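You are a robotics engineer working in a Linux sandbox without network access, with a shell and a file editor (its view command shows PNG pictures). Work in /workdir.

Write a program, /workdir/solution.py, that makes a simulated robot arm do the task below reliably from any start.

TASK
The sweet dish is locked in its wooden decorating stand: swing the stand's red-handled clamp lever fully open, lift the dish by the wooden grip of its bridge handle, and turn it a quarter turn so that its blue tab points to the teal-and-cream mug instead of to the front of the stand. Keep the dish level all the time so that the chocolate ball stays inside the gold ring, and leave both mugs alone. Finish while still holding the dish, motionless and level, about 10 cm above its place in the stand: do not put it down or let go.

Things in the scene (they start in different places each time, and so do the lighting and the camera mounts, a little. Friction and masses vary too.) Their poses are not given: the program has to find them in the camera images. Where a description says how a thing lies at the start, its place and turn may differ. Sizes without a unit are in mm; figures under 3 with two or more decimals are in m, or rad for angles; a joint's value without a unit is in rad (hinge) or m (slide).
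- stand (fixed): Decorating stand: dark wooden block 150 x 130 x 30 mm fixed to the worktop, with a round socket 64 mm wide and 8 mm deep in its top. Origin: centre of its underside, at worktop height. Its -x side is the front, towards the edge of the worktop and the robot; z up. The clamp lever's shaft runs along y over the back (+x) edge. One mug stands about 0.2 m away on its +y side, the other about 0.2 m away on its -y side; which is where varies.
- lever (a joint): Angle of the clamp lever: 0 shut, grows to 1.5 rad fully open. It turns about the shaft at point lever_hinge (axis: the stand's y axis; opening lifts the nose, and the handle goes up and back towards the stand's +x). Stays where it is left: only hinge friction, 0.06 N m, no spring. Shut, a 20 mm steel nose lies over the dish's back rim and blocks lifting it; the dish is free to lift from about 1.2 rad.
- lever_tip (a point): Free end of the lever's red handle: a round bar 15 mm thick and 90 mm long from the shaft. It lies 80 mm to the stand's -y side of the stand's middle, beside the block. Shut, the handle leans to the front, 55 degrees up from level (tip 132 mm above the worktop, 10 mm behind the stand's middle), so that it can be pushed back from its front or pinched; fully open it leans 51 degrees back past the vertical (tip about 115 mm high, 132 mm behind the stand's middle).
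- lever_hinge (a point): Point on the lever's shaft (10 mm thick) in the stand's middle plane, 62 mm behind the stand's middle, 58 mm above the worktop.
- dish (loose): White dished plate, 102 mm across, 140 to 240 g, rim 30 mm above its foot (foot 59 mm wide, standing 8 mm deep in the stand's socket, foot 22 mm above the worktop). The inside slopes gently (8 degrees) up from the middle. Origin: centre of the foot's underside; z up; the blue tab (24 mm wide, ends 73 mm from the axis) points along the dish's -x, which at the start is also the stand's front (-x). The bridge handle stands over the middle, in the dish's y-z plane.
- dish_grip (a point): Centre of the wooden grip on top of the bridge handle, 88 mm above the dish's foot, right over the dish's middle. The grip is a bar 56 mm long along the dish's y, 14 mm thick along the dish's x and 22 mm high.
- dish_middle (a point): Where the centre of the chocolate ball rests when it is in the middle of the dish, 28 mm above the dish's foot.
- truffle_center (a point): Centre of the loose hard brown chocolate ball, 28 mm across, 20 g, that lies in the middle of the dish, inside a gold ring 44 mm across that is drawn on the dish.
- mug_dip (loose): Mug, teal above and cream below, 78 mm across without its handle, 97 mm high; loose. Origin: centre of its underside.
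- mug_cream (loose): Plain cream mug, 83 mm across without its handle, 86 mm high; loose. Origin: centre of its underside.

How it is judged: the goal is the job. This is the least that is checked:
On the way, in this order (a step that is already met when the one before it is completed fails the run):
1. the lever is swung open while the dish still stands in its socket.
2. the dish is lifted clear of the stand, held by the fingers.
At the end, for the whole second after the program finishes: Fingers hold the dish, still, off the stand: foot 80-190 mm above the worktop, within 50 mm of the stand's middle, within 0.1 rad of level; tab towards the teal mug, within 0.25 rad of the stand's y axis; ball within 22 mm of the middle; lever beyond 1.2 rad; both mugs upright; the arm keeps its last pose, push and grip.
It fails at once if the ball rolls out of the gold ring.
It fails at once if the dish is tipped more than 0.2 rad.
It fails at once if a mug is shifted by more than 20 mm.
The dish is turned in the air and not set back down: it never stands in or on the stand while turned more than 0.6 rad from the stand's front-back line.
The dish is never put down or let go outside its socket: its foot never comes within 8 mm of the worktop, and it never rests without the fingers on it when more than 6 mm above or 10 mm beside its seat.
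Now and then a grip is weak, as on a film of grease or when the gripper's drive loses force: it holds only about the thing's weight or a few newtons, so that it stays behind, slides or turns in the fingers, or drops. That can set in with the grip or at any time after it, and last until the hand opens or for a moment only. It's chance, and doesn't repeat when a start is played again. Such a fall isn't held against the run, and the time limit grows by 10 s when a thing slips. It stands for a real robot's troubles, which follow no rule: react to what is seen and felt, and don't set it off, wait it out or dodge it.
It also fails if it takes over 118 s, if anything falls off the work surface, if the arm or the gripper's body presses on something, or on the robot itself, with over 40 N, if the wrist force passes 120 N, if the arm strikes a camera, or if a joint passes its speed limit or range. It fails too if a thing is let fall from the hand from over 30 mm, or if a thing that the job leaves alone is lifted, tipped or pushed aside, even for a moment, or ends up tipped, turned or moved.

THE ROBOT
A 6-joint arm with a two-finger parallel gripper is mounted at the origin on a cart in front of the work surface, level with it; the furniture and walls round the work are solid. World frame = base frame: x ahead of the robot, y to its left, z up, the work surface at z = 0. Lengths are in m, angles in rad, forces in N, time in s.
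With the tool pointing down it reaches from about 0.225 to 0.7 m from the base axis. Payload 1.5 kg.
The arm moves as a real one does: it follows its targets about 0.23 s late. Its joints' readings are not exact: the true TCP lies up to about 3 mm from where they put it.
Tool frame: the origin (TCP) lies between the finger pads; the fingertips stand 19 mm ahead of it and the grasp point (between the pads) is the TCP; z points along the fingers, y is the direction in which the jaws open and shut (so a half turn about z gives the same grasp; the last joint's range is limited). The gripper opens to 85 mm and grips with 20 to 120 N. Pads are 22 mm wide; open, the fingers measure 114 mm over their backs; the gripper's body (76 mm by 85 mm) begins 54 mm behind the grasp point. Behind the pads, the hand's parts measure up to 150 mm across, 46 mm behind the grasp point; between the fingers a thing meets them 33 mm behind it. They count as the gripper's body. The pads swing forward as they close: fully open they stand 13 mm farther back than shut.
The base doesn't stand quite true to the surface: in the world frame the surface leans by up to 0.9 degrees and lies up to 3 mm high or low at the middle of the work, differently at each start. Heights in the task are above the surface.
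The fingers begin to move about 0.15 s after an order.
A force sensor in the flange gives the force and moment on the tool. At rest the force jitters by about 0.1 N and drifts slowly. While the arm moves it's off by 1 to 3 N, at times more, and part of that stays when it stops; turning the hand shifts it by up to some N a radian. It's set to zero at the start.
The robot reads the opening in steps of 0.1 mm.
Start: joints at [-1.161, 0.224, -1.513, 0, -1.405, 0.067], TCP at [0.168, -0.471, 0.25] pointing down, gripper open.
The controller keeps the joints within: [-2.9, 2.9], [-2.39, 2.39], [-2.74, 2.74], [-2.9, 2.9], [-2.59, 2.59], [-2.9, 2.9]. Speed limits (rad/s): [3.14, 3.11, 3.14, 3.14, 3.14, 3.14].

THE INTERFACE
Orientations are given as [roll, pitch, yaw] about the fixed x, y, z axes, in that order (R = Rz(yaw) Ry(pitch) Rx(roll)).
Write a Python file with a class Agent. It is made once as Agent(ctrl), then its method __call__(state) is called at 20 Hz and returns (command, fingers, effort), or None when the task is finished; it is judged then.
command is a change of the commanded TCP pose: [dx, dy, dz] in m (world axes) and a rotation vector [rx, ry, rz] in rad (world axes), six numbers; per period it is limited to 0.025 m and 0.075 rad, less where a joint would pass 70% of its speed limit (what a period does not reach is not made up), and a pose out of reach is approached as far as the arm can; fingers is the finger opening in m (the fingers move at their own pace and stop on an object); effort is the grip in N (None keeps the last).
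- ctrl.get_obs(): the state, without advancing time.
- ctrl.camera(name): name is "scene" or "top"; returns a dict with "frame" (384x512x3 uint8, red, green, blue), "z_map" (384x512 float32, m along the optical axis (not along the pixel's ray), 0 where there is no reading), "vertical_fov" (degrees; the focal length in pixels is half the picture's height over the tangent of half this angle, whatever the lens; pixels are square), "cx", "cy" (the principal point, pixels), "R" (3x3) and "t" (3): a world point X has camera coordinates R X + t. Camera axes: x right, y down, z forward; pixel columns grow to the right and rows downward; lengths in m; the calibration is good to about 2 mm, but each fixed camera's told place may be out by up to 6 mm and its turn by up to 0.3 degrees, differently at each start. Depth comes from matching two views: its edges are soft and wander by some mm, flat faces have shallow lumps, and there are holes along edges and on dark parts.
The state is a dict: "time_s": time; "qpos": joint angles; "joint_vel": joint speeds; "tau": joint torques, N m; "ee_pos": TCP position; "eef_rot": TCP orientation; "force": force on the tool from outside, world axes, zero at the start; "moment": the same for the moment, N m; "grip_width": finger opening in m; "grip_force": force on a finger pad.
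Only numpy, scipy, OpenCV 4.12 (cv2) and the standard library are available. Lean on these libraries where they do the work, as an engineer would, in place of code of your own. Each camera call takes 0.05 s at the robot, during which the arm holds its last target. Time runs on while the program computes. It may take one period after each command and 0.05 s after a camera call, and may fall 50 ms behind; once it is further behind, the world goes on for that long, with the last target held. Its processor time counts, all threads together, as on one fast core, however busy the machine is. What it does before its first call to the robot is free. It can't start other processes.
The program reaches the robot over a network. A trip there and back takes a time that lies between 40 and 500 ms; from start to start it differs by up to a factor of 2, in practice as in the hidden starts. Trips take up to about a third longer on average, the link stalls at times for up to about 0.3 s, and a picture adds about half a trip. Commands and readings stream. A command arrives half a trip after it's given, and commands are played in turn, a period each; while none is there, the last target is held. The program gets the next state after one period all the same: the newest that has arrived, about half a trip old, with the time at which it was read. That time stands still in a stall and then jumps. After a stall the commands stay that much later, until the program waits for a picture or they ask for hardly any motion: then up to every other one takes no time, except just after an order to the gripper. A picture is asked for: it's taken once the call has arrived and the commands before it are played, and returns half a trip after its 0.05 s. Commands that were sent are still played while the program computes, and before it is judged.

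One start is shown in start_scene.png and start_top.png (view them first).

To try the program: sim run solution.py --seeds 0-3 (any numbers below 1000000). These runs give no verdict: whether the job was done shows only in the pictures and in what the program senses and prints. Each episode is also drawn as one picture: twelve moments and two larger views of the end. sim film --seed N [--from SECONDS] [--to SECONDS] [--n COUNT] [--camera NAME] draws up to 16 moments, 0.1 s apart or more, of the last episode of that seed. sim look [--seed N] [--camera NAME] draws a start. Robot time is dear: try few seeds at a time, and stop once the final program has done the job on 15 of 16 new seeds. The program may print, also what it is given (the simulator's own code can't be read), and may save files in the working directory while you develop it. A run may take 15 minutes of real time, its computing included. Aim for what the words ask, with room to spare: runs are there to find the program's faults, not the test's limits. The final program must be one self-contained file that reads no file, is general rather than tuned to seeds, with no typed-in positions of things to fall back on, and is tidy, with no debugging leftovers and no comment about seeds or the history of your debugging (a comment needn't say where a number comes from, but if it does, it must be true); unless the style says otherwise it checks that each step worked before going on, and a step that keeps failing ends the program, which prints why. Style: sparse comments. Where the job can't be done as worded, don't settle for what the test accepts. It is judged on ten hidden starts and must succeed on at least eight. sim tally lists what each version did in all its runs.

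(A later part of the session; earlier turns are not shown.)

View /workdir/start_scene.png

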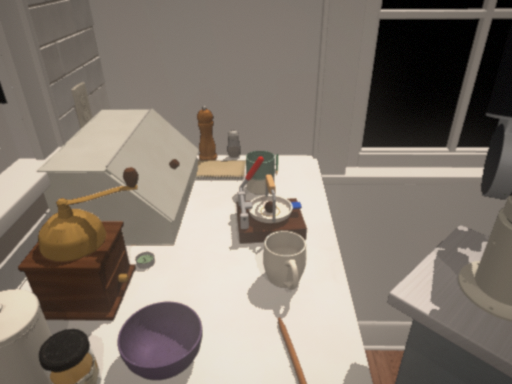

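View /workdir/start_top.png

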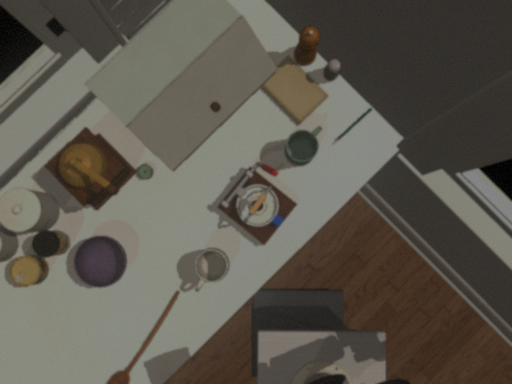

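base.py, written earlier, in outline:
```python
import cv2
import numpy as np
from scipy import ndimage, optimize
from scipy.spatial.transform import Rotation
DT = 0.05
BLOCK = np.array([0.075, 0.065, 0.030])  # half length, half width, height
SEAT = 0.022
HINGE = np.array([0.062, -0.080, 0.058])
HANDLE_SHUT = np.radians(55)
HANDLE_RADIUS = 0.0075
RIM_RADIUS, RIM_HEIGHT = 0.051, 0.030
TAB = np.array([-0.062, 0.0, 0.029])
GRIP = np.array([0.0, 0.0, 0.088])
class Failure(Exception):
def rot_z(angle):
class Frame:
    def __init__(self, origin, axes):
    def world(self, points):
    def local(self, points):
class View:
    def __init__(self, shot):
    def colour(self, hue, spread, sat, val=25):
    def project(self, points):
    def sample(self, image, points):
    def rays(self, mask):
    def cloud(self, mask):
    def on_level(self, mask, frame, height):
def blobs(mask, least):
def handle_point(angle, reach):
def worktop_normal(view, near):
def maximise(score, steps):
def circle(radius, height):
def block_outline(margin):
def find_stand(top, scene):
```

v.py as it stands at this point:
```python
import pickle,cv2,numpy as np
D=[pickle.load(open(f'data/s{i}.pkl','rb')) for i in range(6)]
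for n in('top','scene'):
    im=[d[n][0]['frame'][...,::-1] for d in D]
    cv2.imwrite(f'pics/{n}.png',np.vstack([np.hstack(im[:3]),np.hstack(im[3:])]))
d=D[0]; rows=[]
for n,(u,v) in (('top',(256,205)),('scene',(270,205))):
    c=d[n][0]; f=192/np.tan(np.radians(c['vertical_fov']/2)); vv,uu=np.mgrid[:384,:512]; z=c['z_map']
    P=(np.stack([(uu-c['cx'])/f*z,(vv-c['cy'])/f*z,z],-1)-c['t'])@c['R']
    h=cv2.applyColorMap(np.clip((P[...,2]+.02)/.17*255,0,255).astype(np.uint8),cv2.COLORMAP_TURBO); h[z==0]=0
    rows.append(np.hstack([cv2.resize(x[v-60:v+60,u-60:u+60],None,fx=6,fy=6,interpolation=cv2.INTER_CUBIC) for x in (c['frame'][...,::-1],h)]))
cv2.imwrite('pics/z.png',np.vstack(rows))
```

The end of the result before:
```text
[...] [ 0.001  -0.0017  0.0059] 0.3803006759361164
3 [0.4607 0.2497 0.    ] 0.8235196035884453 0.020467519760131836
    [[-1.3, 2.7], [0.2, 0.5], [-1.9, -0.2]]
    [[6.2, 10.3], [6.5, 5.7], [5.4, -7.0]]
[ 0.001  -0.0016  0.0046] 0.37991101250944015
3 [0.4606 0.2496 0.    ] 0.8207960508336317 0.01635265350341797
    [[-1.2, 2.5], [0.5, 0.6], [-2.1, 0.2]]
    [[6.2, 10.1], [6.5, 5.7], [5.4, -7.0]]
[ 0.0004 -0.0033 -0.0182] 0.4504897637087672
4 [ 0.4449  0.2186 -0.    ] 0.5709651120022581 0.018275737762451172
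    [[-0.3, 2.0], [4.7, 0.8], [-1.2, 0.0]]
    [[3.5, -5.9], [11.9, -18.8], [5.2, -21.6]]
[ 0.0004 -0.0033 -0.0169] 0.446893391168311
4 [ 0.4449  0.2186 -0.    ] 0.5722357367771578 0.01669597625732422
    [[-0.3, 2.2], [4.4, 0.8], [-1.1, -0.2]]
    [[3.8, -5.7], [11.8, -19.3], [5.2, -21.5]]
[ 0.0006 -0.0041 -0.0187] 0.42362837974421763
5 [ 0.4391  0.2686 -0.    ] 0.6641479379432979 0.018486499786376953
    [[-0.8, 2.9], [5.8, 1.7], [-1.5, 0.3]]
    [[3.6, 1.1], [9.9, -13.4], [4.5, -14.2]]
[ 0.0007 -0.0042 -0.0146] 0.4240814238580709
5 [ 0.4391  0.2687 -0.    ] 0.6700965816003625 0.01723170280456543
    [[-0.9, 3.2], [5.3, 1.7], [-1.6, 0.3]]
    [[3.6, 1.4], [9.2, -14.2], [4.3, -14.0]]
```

```bash
cd /workdir; sed -i '/print(x, contrast)/d' base.py; cat > v4.py <<'E'
from base import *
import pickle
ims=[]
for i in range(6):
    d=pickle.load(open(f'data/s{i}.pkl','rb'))
    top,sc=View(d['top'][0]),View(d['scene'][0]);S=find_stand(top,sc)
    g=np.mgrid[.11:-.11:440j,.11:-.11:440j]; P=S.world(np.stack([g[0],g[1],0*g[0]+.03],-1))
    im=np.stack([top.sample(top.rgb[...,k],P) for k in (2,1,0)],-1); im=np.clip(im*1.6,0,255).astype(np.uint8).copy()
    cv2.rectangle(im,(220-130,220-150),(220+130,220+150),(0,255,0),1);cv2.circle(im,(220,220),102,(0,255,0),1);cv2.line(im,(220,0),(220,440),(0,255,0));cv2.line(im,(0,220),(440,220),(0,255,0))
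    ims.append(im)
cv2.imwrite('pics/z.png',np.vstack([np.hstack(ims[:3]),np.hstack(ims[3:])]))
E
python3 v4.py
```

View /workdir/pics/z.png

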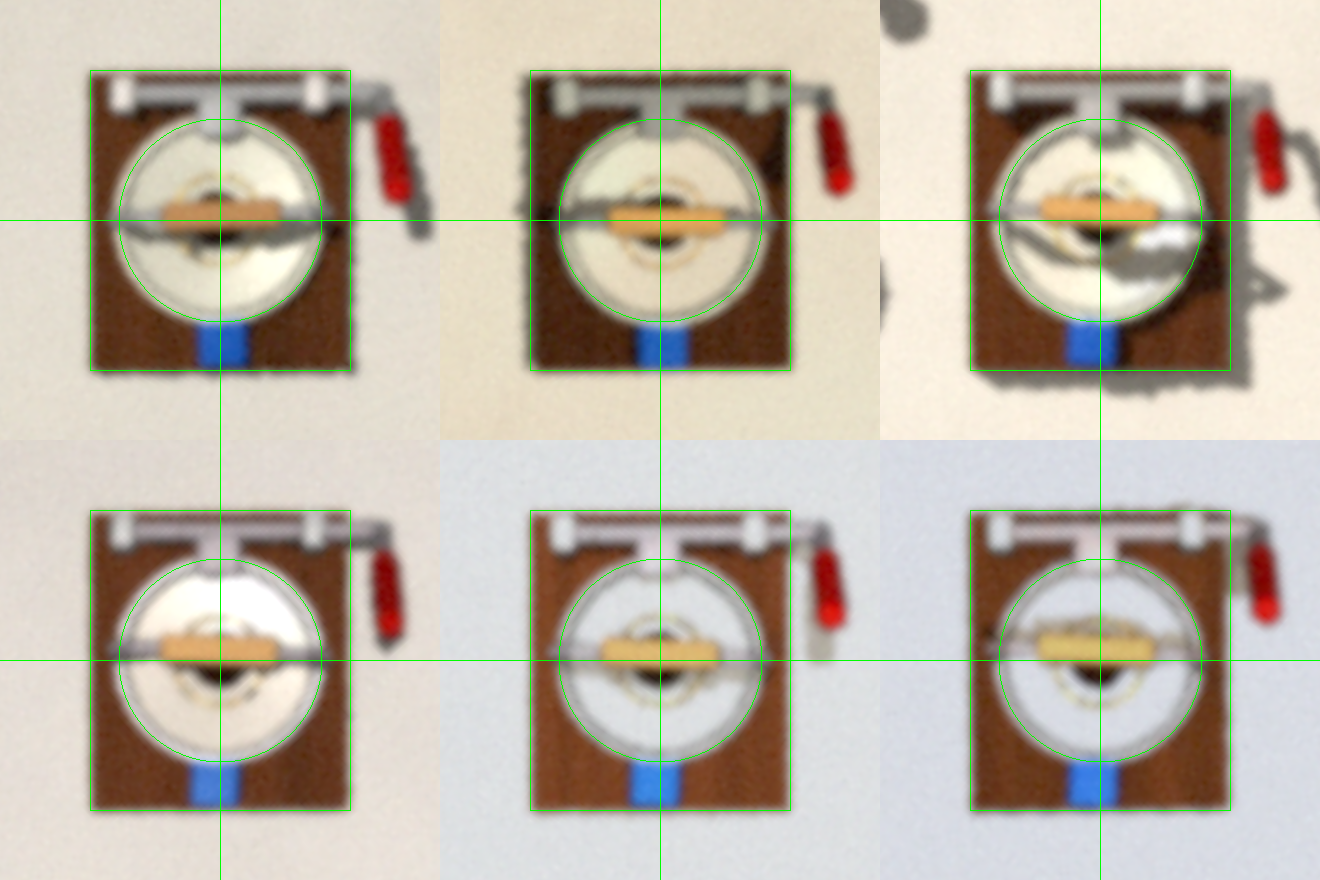

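```bash
cd /workdir; cat base.py > exp.py; cat >> exp.py <<'E'
import pickle
DOWN=np.diag([1.,-1,-1])
class Agent:
    def __init__(s,ctrl):
        s.ctrl=ctrl; s.g=s.run(); s.open=0.0; s.log=[]; s.shots=[]; s.tag=''
    def __call__(s,st):
        s.st=st
        c=next(s.g,None)
        s.log.append((s.tag,st,s.pos.copy()))
        if c is None:
            pickle.dump((s.log,s.shots,s.S.origin,s.S.axes),open('/workdir/data/exp.pkl','wb'));return None
        return c,s.open,40
    def step(s,p,R):
        c=np.r_[p-s.pos,Rotation.from_matrix(R@s.R.T).as_rotvec()]; s.pos,s.R=p,R; yield c
    def move(s,p,R=None,v=.15):
        R=s.R if R is None else R; p0,R0=s.pos,s.R; w=Rotation.from_matrix(R@R0.T).as_rotvec()
        n=int(max(np.linalg.norm(p-p0)/v,np.linalg.norm(w)/.7,.6)/DT)
        for i in range(1,n+1):
            u=i/n;u=u**3*(10-15*u+6*u*u); yield from s.step(p0+u*(p-p0),Rotation.from_rotvec(u*w).as_matrix()@R0)
    def wait(s,t):
        for _ in range(int(t/DT)): yield np.zeros(6)
    def shot(s): s.shots.append((s.ctrl.camera('scene'),s.ctrl.camera('top'),s.ctrl.get_obs()))
    def probe(s,tag,d,dist):
        yield from s.wait(1.2); s.tag=tag; d=s.S.axes@d; f0=s.st['force']; p0=s.pos
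        while (s.pos-p0)@d<dist and (f0-s.st['force'])@d<4: yield from s.step(s.pos+d*.003*DT,s.R)
        print(tag,s.S.local(s.st['ee_pos']),s.st['grip_width'],s.st['time_s'])
        yield from s.move(s.pos-d*.008); yield from s.wait(.8); s.tag=''
    def run(s):
        s.pos=s.st['ee_pos'].copy(); s.R=Rotation.from_euler('xyz',s.st['eef_rot']).as_matrix()
        s.shot(); S=s.S=find_stand(View(s.shots[0][1]),View(s.shots[0][0]))
        yield from s.move(S.world([-.068,-.05,.22]),S.axes@DOWN,.2)
        yield from s.move(S.world([-.072,-.052,.061]))
        yield from s.probe('z',[0,0,-1],.022)
        s.shot()
        yield from s.move(S.world([-.104,-.048,.058]))
        yield from s.move(S.world([-.104,-.048,.037]))
        yield from s.probe('x',[1,0,0],.034)
        s.shot()
        yield from s.move(S.world([-.104,-.048,.18])); s.open=.05
        yield from s.move(S.world([.015,-.08,.18]))
        yield from s.move(S.world([.015,-.08,.132]))
        yield from s.probe('y',[0,-1,0],.034)
        s.shot()
        yield from s.move(S.world([.015,-.08,.18]))
        yield from s.move(S.world([0,0,.18]),S.axes@rot_z(-np.pi/2)@DOWN)
        yield from s.move(S.world([0,0,.113])); yield from s.wait(.6)
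        s.shot()
E
sim run exp.py --seeds 2; cat > v5.py <<'E'
from base import *
import pickle
np.set_printoptions(precision=2,suppress=True,linewidth=200)
log,shots,o,a=pickle.load(open('data/exp.pkl','rb'));S=Frame(o,a)
for tag in 'zxy':
    L=[l for l in log if l[0]==tag]
    for i,(t,st,p) in enumerate(L):
        if i%8==0 or -36<i-len(L)<-6: print(t,'%.2f'%st['time_s'],S.local(p)*1e3,S.local(st['ee_pos'])*1e3,st['force']@a,st['moment']@a,st['grip_width'],round(st['grip_force'],1))
cv2.imwrite('pics/z.png',cv2.resize(np.vstack([np.hstack([s[k]['frame'][110:290,170:330,::-1] for s in shots[1:]]) for k in(0,1)]),None,fx=3,fy=3,interpolation=cv2.INTER_CUBIC))
E
python3 v5.py
```

View /workdir/pics/z.png

```text
seed 2: ran (46.08 s, 0.05 s of it while the program computed)
  peaks (forces smoothed over 0.04 s; joint_speed as a share of its limit): {'wrist_N': 34.63, 'joint_speed': 0.44}
  printed:
    z [-0.07210263 -0.05227759  0.04944021] 0.0 11.6417
    x [-0.08980805 -0.04822599  0.03753873] 0.0 22.7083
    y [ 0.01491854 -0.09716132  0.13251791] 0.049982 35.6667
seed 2 drawn, picture: /workdir/pics/film_7_2.png
1 run
z 6.63 [-72.   -52.    60.85] [-71.37 -51.52  62.13] [-0.37  3.04 -0.16] [-0.03  0.   -0.  ] 0.0 0.0
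z 7.02 [-72.   -52.    59.65] [-71.92 -51.98  61.64] [0.29 2.66 0.36] [-0.03  0.    0.  ] 0.0 0.0
z 7.46 [-72.   -52.    58.45] [-72.22 -52.2   61.35] [0.26 3.39 0.17] [-0.03  0.01  0.  ] 0.0 0.0
z 7.89 [-72.   -52.    57.25] [-72.07 -52.26  60.16] [-0.15  2.79 -0.28] [-0.03 -0.   -0.01] 0.0 0.0
z 8.28 [-72.   -52.    56.05] [-72.09 -52.28  59.17] [-0.14  2.85  0.15] [-0.03  0.   -0.01] 0.0 0.0
z 8.69 [-72.   -52.    54.85] [-72.1  -52.3   57.93] [-0.1   2.41 -0.08] [-0.02  0.   -0.  ] 0.0 0.0
z 9.07 [-72.   -52.    53.65] [-72.1  -52.32  56.78] [0.27 2.63 0.05] [-0.02  0.01  0.  ] 0.0 0.0
z 9.44 [-72.   -52.    52.45] [-72.11 -52.34  55.68] [0.15 2.27 0.12] [-0.02  0.   -0.  ] 0.0 0.0
z 9.75 [-72.   -52.    51.25] [-72.09 -52.17  54.72] [0.04 2.58 0.63] [-0.03  0.   -0.  ] 0.0 0.0
z 10.26 [-72.   -52.    50.05] [-72.09 -52.19  53.2 ] [-0.17  2.3  -0.26] [-0.02  0.   -0.  ] 0.0 0.0
z 10.70 [-72.   -52.    48.85] [-72.1  -52.22  51.88] [ 0.82  2.59 -0.22] [-0.02  0.01  0.01] 0.0 0.0
z 11.06 [-72.   -52.    47.65] [-72.11 -52.24  50.8 ] [ 0.08  1.99 -0.26] [-0.01  0.   -0.01] 0.0 0.0
z 11.20 [-72.  -52.   47.2] [-72.11 -52.24  50.38] [0.44 2.4  0.24] [-0.02  0.   -0.  ] 0.0 0.0
z 11.25 [-72.   -52.    47.05] [-72.11 -52.25  50.23] [ 0.06  2.58 -0.05] [-0.02  0.01 -0.  ] 0.0 0.0
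z 11.30 [-72.  -52.   46.9] [-72.11 -52.25  50.08] [0.29 2.49 0.43] [-0.03  0.01 -0.01] 0.0 0.0
z 11.35 [-72.   -52.    46.75] [-72.11 -52.25  49.93] [0.13 2.22 0.28] [-0.03  0.01 -0.  ] 0.0 0.0
z 11.37 [-72.  -52.   46.6] [-72.1  -52.25  49.89] [0.05 2.17 0.33] [-0.03  0.01 -0.01] 0.0 0.0
z 11.42 [-72.   -52.    46.45] [-72.11 -52.26  49.73] [0.31 2.33 0.47] [-0.03  0.   -0.  ] 0.0 0.0
z 11.47 [-72.  -52.   46.3] [-72.11 -52.26  49.58] [-0.13  2.29  0.25] [-0.03 -0.   -0.01] 0.0 0.0
z 11.52 [-72.   -52.    46.15] [-72.11 -52.27  49.46] [-0.53  2.17  2.78] [-0.02  0.12 -0.  ] -0.0 1.3
z 11.64 [-72.  -52.   46.2] [-72.1  -52.28  49.44] [-1.14  2.92  7.94] [ 0.04  0.24 -0.  ] 0.0 3.9
z 11.69 [-72.   -52.    46.51] [-72.1  -52.28  49.43] [-1.7   2.65 10.33] [ 0.09  0.29 -0.  ] 0.0 5.0
z 11.74 [-72.   -52.    47.18] [-72.1  -52.28  49.42] [-1.89  3.01 12.03] [ 0.11  0.34 -0.  ] 0.0 5.9
z 11.79 [-72.  -52.   48.2] [-72.1  -52.28  49.41] [-1.83  3.12 14.03] [ 0.15  0.38 -0.  ] 0.0 6.8
z 11.84 [-72.   -52.    49.47] [-72.09 -52.28  49.41] [-2.11  3.24 15.73] [ 0.17  0.42 -0.01] 0.0 7.8
z 11.89 [-72.   -52.    50.83] [-72.08 -52.28  49.39] [-4.    3.67 18.95] [ 0.28  0.77 -0.01] 0.0 9.4
z 11.94 [-72.  -52.   52.1] [-72.08 -52.29  49.38] [-4.2   3.73 20.53] [ 0.31  0.8  -0.01] 0.0 10.1
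z 12.00 [-72.   -52.    53.12] [-72.08 -52.29  49.37] [-4.3   3.95 22.95] [0.35 0.87 0.  ] 0.0 11.3
z 12.05 [-72.   -52.    53.79] [-72.07 -52.29  49.37] [-4.62  4.01 24.88] [0.38 0.92 0.  ] 0.0 12.2
z 12.10 [-72.  -52.   54.1] [-72.08 -52.3   49.36] [-4.8   4.22 26.63] [0.41 0.96 0.  ] 0.0 13.2
z 12.15 [-72.   -52.    54.15] [-72.08 -52.29  49.35] [-5.02  4.59 28.78] [0.45 1.   0.  ] 0.0 14.1
z 12.20 [-72.   -52.    54.15] [-72.07 -52.3   49.35] [-5.46  4.76 30.49] [0.47 1.06 0.  ] 0.0 15.1
z 12.25 [-72.   -52.    54.15] [-72.08 -52.29  49.33] [-5.5   4.77 32.4 ] [ 0.51  1.11 -0.  ] 0.0 16.0
z 12.30 [-72.   -52.    54.15] [-72.07 -52.3   49.33] [-5.79  5.03 34.15] [ 0.54  1.15 -0.  ] 0.0 16.9
z 12.35 [-72.   -52.    54.15] [-72.07 -52.3   49.34] [-5.74  4.72 34.22] [ 0.54  1.16 -0.  ] 0.0 17.0
z 12.38 [-72.   -52.    54.15] [-72.07 -52.29  49.33] [-5.94  4.86 34.2 ] [0.54 1.15 0.01] 0.0 17.0
z 12.43 [-72.   -52.    54.15] [-72.07 -52.3   49.33] [-6.07  4.85 34.43] [0.55 1.15 0.  ] 0.0 17.0
z 12.48 [-72.   -52.    54.15] [-72.07 -52.29  49.33] [-5.8   4.88 34.22] [0.53 1.15 0.01] 0.0 17.0
z 12.53 [-72.   -52.    54.15] [-72.07 -52.3   49.33] [-5.95  4.9  34.22] [ 0.54  1.15 -0.  ] 0.0 17.0
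z 12.57 [-72.   -52.    54.15] [-72.07 -52.3   49.33] [-5.78  4.76 34.11] [0.54 1.16 0.01] 0.0 17.0
z 12.62 [-72.   -52.    54.15] [-72.07 -52.29  49.32] [-5.63  4.98 34.33] [ 0.54  1.15 -0.01] 0.0 17.0
z 12.67 [-72.   -52.    54.15] [-72.08 -52.29  49.35] [-5.43  4.46 29.43] [0.46 1.04 0.  ] 0.0 14.6
x 16.79 [-103.85  -48.     37.  ] [-104.04  -48.6    37.8 ] [ 0.4   2.54 -0.11] [-0.03  0.01  0.01] 0.0 0.0
x 17.28 [-102.65  -48.     37.  ] [-104.1   -48.36   37.59] [ 0.1   2.63 -0.21] [-0.02  0.01  0.  ] 0.0 0.0
x 17.71 [-101.45  -48.     37.  ] [-104.23  -48.32   37.35] [ 0.23  2.18 -0.27] [-0.02  0.01  0.01] 0.0 0.0
x 18.11 [-100.25  -48.     37.  ] [-104.81  -48.18   36.32] [0.42 2.89 0.26] [-0.04 -0.    0.01] 0.0 0.0
x 18.52 [-99.05 -48.    37.  ] [-101.62  -48.83   37.33] [ 0.43  3.64 -0.17] [-0.03  0.   -0.01] 0.0 0.0
x 18.82 [-97.85 -48.    37.  ] [-100.19  -48.49   37.49] [0.64 3.28 0.07] [-0.04  0.01 -0.  ] 0.0 0.0
x 19.25 [-96.65 -48.    37.  ] [-99.32 -48.12  37.54] [ 0.3   3.47 -0.07] [-0.03  0.02  0.  ] 0.0 0.0
x 19.72 [-95.45 -48.    37.  ] [-98.09 -48.08  37.54] [ 0.12  2.85 -0.16] [-0.03 -0.   -0.01] 0.0 0.0
x 20.10 [-94.25 -48.    37.  ] [-96.97 -48.07  37.54] [ 0.11  3.12 -0.89] [-0.02  0.   -0.  ] 0.0 0.0
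x 20.50 [-93.05 -48.    37.  ] [-95.76 -48.07  37.54] [ 0.21  3.02 -0.77] [-0.02  0.01 -0.  ] 0.0 0.0
x 20.92 [-91.85 -48.    37.  ] [-94.52 -48.06  37.53] [ 0.12  2.84 -0.46] [-0.02  0.01 -0.01] 0.0 0.0
x 21.32 [-90.65 -48.    37.  ] [-93.34 -48.26  37.57] [ 0.37  3.39 -0.47] [-0.02  0.   -0.  ] 0.0 0.0
x 21.71 [-89.45 -48.    37.  ] [-92.17 -48.26  37.57] [ 0.39  2.88 -0.02] [-0.02  0.01  0.  ] 0.0 0.0
x 22.12 [-88.25 -48.    37.  ] [-90.94 -48.25  37.56] [ 0.29  2.12 -0.08] [-0.02  0.    0.  ] 0.0 0.0
x 22.32 [-87.65 -48.    37.  ] [-90.33 -48.25  37.57] [ 0.3   2.58 -0.11] [-0.03  0.01 -0.  ] 0.0 0.0
x 22.37 [-87.5 -48.   37. ] [-90.19 -48.25  37.57] [0.36 2.35 0.01] [-0.03  0.   -0.  ] 0.0 0.0
x 22.42 [-87.35 -48.    37.  ] [-90.04 -48.25  37.57] [ 0.19  2.2  -0.03] [-0.02 -0.01  0.  ] 0.0 0.0
x 22.47 [-87.2 -48.   37. ] [-89.89 -48.25  37.57] [-0.12  2.1  -0.35] [-0.02  0.01 -0.01] 0.0 0.0
x 22.52 [-87.05 -48.    37.  ] [-89.85 -48.24  37.56] [-0.75  1.82  0.33] [-0.08  0.11 -0.01] 0.0 0.3
x 22.56 [-86.9 -48.   37. ] [-89.83 -48.23  37.55] [-1.52  1.74  1.09] [-0.1   0.22 -0.01] 0.0 0.6
x 22.61 [-86.75 -48.    37.  ] [-89.83 -48.23  37.55] [-2.48  1.61  1.79] [-0.11  0.36 -0.02] 0.0 1.0
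x 22.66 [-86.6 -48.   37. ] [-89.81 -48.23  37.55] [-3.12  1.52  2.71] [-0.12  0.5  -0.02] 0.0 1.4
x 22.71 [-86.65 -48.    37.  ] [-89.81 -48.23  37.54] [-4.16  1.51  3.97] [-0.16  0.66 -0.01] 0.0 1.9
x 22.76 [-86.96 -48.    37.  ] [-89.8  -48.22  37.53] [-5.29  1.18  5.16] [-0.18  0.83 -0.02] 0.0 2.4
x 22.81 [-87.63 -48.    37.  ] [-89.78 -48.22  37.53] [-6.06  1.17  6.17] [-0.21  1.01 -0.02] 0.0 2.9
x 22.86 [-88.65 -48.    37.  ] [-89.78 -48.22  37.53] [-6.55  1.42  6.77] [-0.2   1.1  -0.02] 0.0 3.2
x 22.91 [-89.92 -48.    37.  ] [-89.77 -48.23  37.53] [-7.06  1.86  7.38] [-0.1   1.16 -0.  ] 0.0 3.3
x 22.92 [-91.28 -48.    37.  ] [-89.77 -48.23  37.53] [-6.91  1.9   7.72] [-0.1   1.18 -0.01] 0.0 3.4
x 22.92 [-92.55 -48.    37.  ] [-89.77 -48.23  37.53] [-6.91  1.9   7.72] [-0.1   1.18 -0.01] 0.0 3.4
x 22.92 [-93.57 -48.    37.  ] [-89.77 -48.23  37.53] [-6.91  1.9   7.72] [-0.1   1.18 -0.01] 0.0 3.4
x 22.97 [-94.24 -48.    37.  ] [-89.76 -48.23  37.53] [-7.54  1.82  8.18] [-0.11  1.27 -0.01] 0.0 3.7
x 23.02 [-94.55 -48.    37.  ] [-89.75 -48.23  37.53] [-7.86  1.97  9.06] [-0.1   1.37 -0.02] 0.0 3.9
x 23.07 [-94.6 -48.   37. ] [-89.74 -48.23  37.53] [-8.55  2.08  9.46] [-0.1   1.46 -0.  ] 0.0 4.2
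x 23.20 [-94.6 -48.   37. ] [-89.71 -48.23  37.53] [-9.9   2.05 11.42] [-0.1   1.7  -0.01] 0.0 4.9
x 23.25 [-94.6 -48.   37. ] [-89.71 -48.23  37.53] [-10.37   2.04  12.  ] [-0.1   1.79 -0.01] 0.0 5.1
x 23.30 [-94.6 -48.   37. ] [-89.7  -48.24  37.53] [-10.97   2.11  12.67] [-0.1   1.88 -0.01] 0.0 5.4
x 23.38 [-94.6 -48.   37. ] [-89.69 -48.23  37.52] [-11.74   2.28  13.63] [-0.09  2.02 -0.01] 0.0 5.8
x 23.43 [-94.6 -48.   37. ] [-89.68 -48.24  37.53] [-12.35   2.23  14.06] [-0.08  2.07 -0.01] 0.0 6.0
x 23.48 [-94.6 -48.   37. ] [-89.68 -48.23  37.52] [-12.4    2.3   14.22] [-0.08  2.06 -0.02] 0.0 5.9
x 23.55 [-94.6 -48.   37. ] [-89.69 -48.24  37.52] [-12.36   2.29  14.11] [-0.08  2.07 -0.01] 0.0 6.0
x 23.60 [-94.6 -48.   37. ] [-89.68 -48.23  37.53] [-12.54   2.4   14.21] [-0.08  2.07 -0.01] 0.0 6.0
x 23.65 [-94.6 -48.   37. ] [-89.69 -48.23  37.52] [-12.12   2.31  14.3 ] [-0.09  2.07 -0.01] 0.0 6.0
x 23.70 [-94.6 -48.   37. ] [-89.68 -48.24  37.52] [-11.76   2.06  13.75] [-0.09  2.   -0.01] 0.0 5.8
y 29.14 [ 15.   -80.15 132.  ] [ 14.9  -80.83 133.02] [0.14 2.53 0.31] [-0.03  0.01  0.  ] 0.049982 0.0
y 29.55 [ 15.   -81.35 132.  ] [ 14.75 -80.8  132.61] [0.   2.72 0.44] [-0.03  0.   -0.  ] 0.049982 0.0
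y 29.92 [ 15.   -82.55 132.  ] [ 14.72 -80.79 132.5 ] [-0.43  2.72 -0.03] [-0.03 -0.   -0.01] 0.049982 0.0
y 30.28 [ 15.   -83.75 132.  ] [ 14.6  -80.76 132.05] [-0.02  2.78  0.36] [-0.03 -0.   -0.  ] 0.049982 0.0
y 30.63 [ 15.   -84.95 132.  ] [ 14.48 -80.74 131.55] [-0.47  3.02  0.25] [-0.02 -0.01 -0.01] 0.049982 0.0
y 31.16 [ 15.   -86.15 132.  ] [ 14.97 -83.86 132.36] [ 0.17  2.62 -0.05] [-0.02  0.   -0.  ] 0.049982 0.0
y 31.40 [ 15.   -87.35 132.  ] [ 15.19 -84.72 132.51] [ 0.66  2.93 -0.39] [-0.03  0.01  0.01] 0.049982 0.0
y 31.93 [ 15.   -88.55 132.  ] [ 15.4  -86.64 132.56] [ 0.64  3.34 -0.36] [-0.02  0.01  0.  ] 0.049982 0.0
y 32.28 [ 15.   -89.75 132.  ] [ 14.96 -87.37 132.57] [ 0.69  3.45 -0.41] [-0.03  0.    0.01] 0.049982 0.0
y 32.75 [ 15.   -90.95 132.  ] [ 14.92 -88.94 132.56] [-0.22  3.21  0.05] [-0.03  0.   -0.01] 0.049982 0.0
y 33.06 [ 15.   -92.15 132.  ] [ 14.92 -89.67 132.58] [-0.14  3.17  0.49] [-0.04 -0.   -0.01] 0.049982 0.0
y 33.48 [ 15.   -93.35 132.  ] [ 14.91 -91.18 132.57] [-0.2   3.24 -0.17] [-0.02  0.   -0.01] 0.049982 0.0
y 33.95 [ 15.   -94.55 132.  ] [ 14.91 -92.55 132.57] [-0.37  2.5   0.1 ] [-0.02  0.01 -0.01] 0.049982 0.0
y 34.28 [ 15.   -95.75 132.  ] [ 14.91 -93.62 132.58] [0.33 2.58 0.03] [-0.01 -0.   -0.  ] 0.049982 0.0
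y 34.73 [ 15.   -96.95 132.  ] [ 14.9  -94.96 132.57] [ 0.25  2.99 -0.76] [-0.01  0.   -0.  ] 0.049982 0.0
y 35.03 [ 15.   -98.15 132.  ] [ 14.9  -95.66 132.58] [-0.32  2.92 -0.71] [-0.02 -0.   -0.01] 0.049982 0.0
y 35.33 [ 15.   -98.75 132.  ] [ 14.91 -96.63 132.57] [ 0.62  2.5  -0.58] [-0.02  0.    0.  ] 0.049982 0.0
y 35.38 [ 15.  -98.9 132. ] [ 14.9  -96.79 132.57] [ 0.23  2.38 -0.38] [-0.01  0.01 -0.  ] 0.049982 0.0
y 35.43 [ 15.   -99.05 132.  ] [ 14.9  -96.94 132.57] [ 0.02  2.71 -0.57] [ 0.    0.   -0.01] 0.049982 0.1
y 35.48 [ 15.  -99.2 132. ] [ 14.89 -97.02 132.57] [ 0.25  3.9  -0.54] [ 0.2  -0.04 -0.02] 0.049982 0.6
y 35.48 [ 15.   -99.35 132.  ] [ 14.89 -97.02 132.57] [ 0.25  3.9  -0.54] [ 0.2  -0.04 -0.02] 0.049982 0.6
y 35.52 [ 15.  -99.5 132. ] [ 14.9  -97.05 132.55] [ 0.38  4.61 -0.34] [ 0.34 -0.06 -0.02] 0.049982 1.0
y 35.57 [ 15.   -99.65 132.  ] [ 14.91 -97.09 132.53] [ 0.39  5.54 -0.6 ] [ 0.49 -0.06 -0.02] 0.049982 1.4
y 35.62 [ 15.  -99.8 132. ] [ 14.91 -97.13 132.53] [ 0.81  6.19 -0.55] [ 0.65 -0.08 -0.02] 0.049982 1.9
y 35.67 [ 15.   -99.75 132.  ] [ 14.92 -97.16 132.52] [ 0.99  7.02 -0.18] [ 0.83 -0.09 -0.03] 0.049982 2.4
y 35.74 [ 15.   -99.44 132.  ] [ 14.91 -97.22 132.5 ] [ 1.03  8.5  -0.33] [ 1.03 -0.09 -0.02] 0.049982 2.9
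y 35.79 [ 15.   -98.77 132.  ] [ 14.9  -97.22 132.48] [ 1.2   8.62 -0.05] [ 1.08 -0.09 -0.03] 0.049982 3.1
y 35.84 [ 15.   -97.75 132.  ] [ 14.88 -97.23 132.47] [ 1.21  8.93 -0.16] [ 1.13 -0.09 -0.02] 0.049982 3.2
y 35.94 [ 15.   -96.48 132.  ] [ 14.86 -97.28 132.44] [ 1.25  9.95 -0.31] [ 1.3  -0.11 -0.03] 0.049982 3.7
y 35.99 [ 15.   -95.12 132.  ] [ 14.85 -97.3  132.42] [ 1.56 10.62 -0.17] [ 1.46 -0.11 -0.03] 0.049982 4.1
y 36.04 [ 15.   -93.85 132.  ] [ 14.82 -97.33 132.38] [ 1.41 11.69 -0.08] [ 1.58 -0.12 -0.03] 0.049982 4.5
y 36.08 [ 15.   -92.83 132.  ] [ 14.8  -97.35 132.36] [ 1.32 11.97 -0.19] [ 1.66 -0.11 -0.04] 0.049982 4.7
y 36.08 [ 15.   -92.16 132.  ] [ 14.8  -97.35 132.36] [ 1.32 11.97 -0.19] [ 1.66 -0.11 -0.04] 0.049982 4.7
y 36.11 [ 15.   -91.85 132.  ] [ 14.81 -97.33 132.34] [ 0.95 12.    0.2 ] [ 1.57 -0.07 -0.02] 0.049982 4.4
y 36.16 [ 15.  -91.8 132. ] [ 14.81 -97.36 132.33] [ 0.85 12.75  0.06] [ 1.7  -0.07 -0.03] 0.049982 4.8
y 36.21 [ 15.  -91.8 132. ] [ 14.8  -97.39 132.31] [ 0.93 13.01  0.32] [ 1.79 -0.07 -0.03] 0.049982 5.0
y 36.26 [ 15.  -91.8 132. ] [ 14.79 -97.41 132.29] [ 0.59 13.58  0.53] [ 1.87 -0.06 -0.03] 0.049982 5.2
y 36.38 [ 15.  -91.8 132. ] [ 14.78 -97.44 132.25] [ 0.45 14.52  0.74] [ 2.01 -0.05 -0.04] 0.049982 5.7
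y 36.42 [ 15.  -91.8 132. ] [ 14.78 -97.45 132.24] [ 0.3  14.52  0.71] [ 2.04 -0.04 -0.03] 0.049982 5.7
y 36.49 [ 15.  -91.8 132. ] [ 14.78 -97.45 132.24] [ 0.23 14.55  0.72] [ 2.02 -0.04 -0.04] 0.049982 5.7
y 36.54 [ 15.  -91.8 132. ] [ 14.79 -97.45 132.24] [ 0.14 14.44  0.92] [ 2.03 -0.03 -0.04] 0.049982 5.7
y 36.59 [ 15.  -91.8 132. ] [ 14.78 -97.44 132.24] [ 0.47 14.36  0.91] [ 2.02 -0.04 -0.04] 0.049982 5.7
y 36.64 [ 15.  -91.8 132. ] [ 14.78 -97.45 132.24] [ 0.06 14.37  0.88] [ 2.02 -0.   -0.03] 0.049982 5.7
y 36.71 [ 15.  -91.8 132. ] [ 14.76 -97.43 132.24] [-1.05 13.52  1.64] [1.91 0.23 0.01] 0.049982 5.3
y 36.76 [ 15.  -91.8 132. ] [ 14.85 -97.27 132.27] [-2.38  9.17  2.89] [1.1  0.51 0.05] 0.049982 2.9
```

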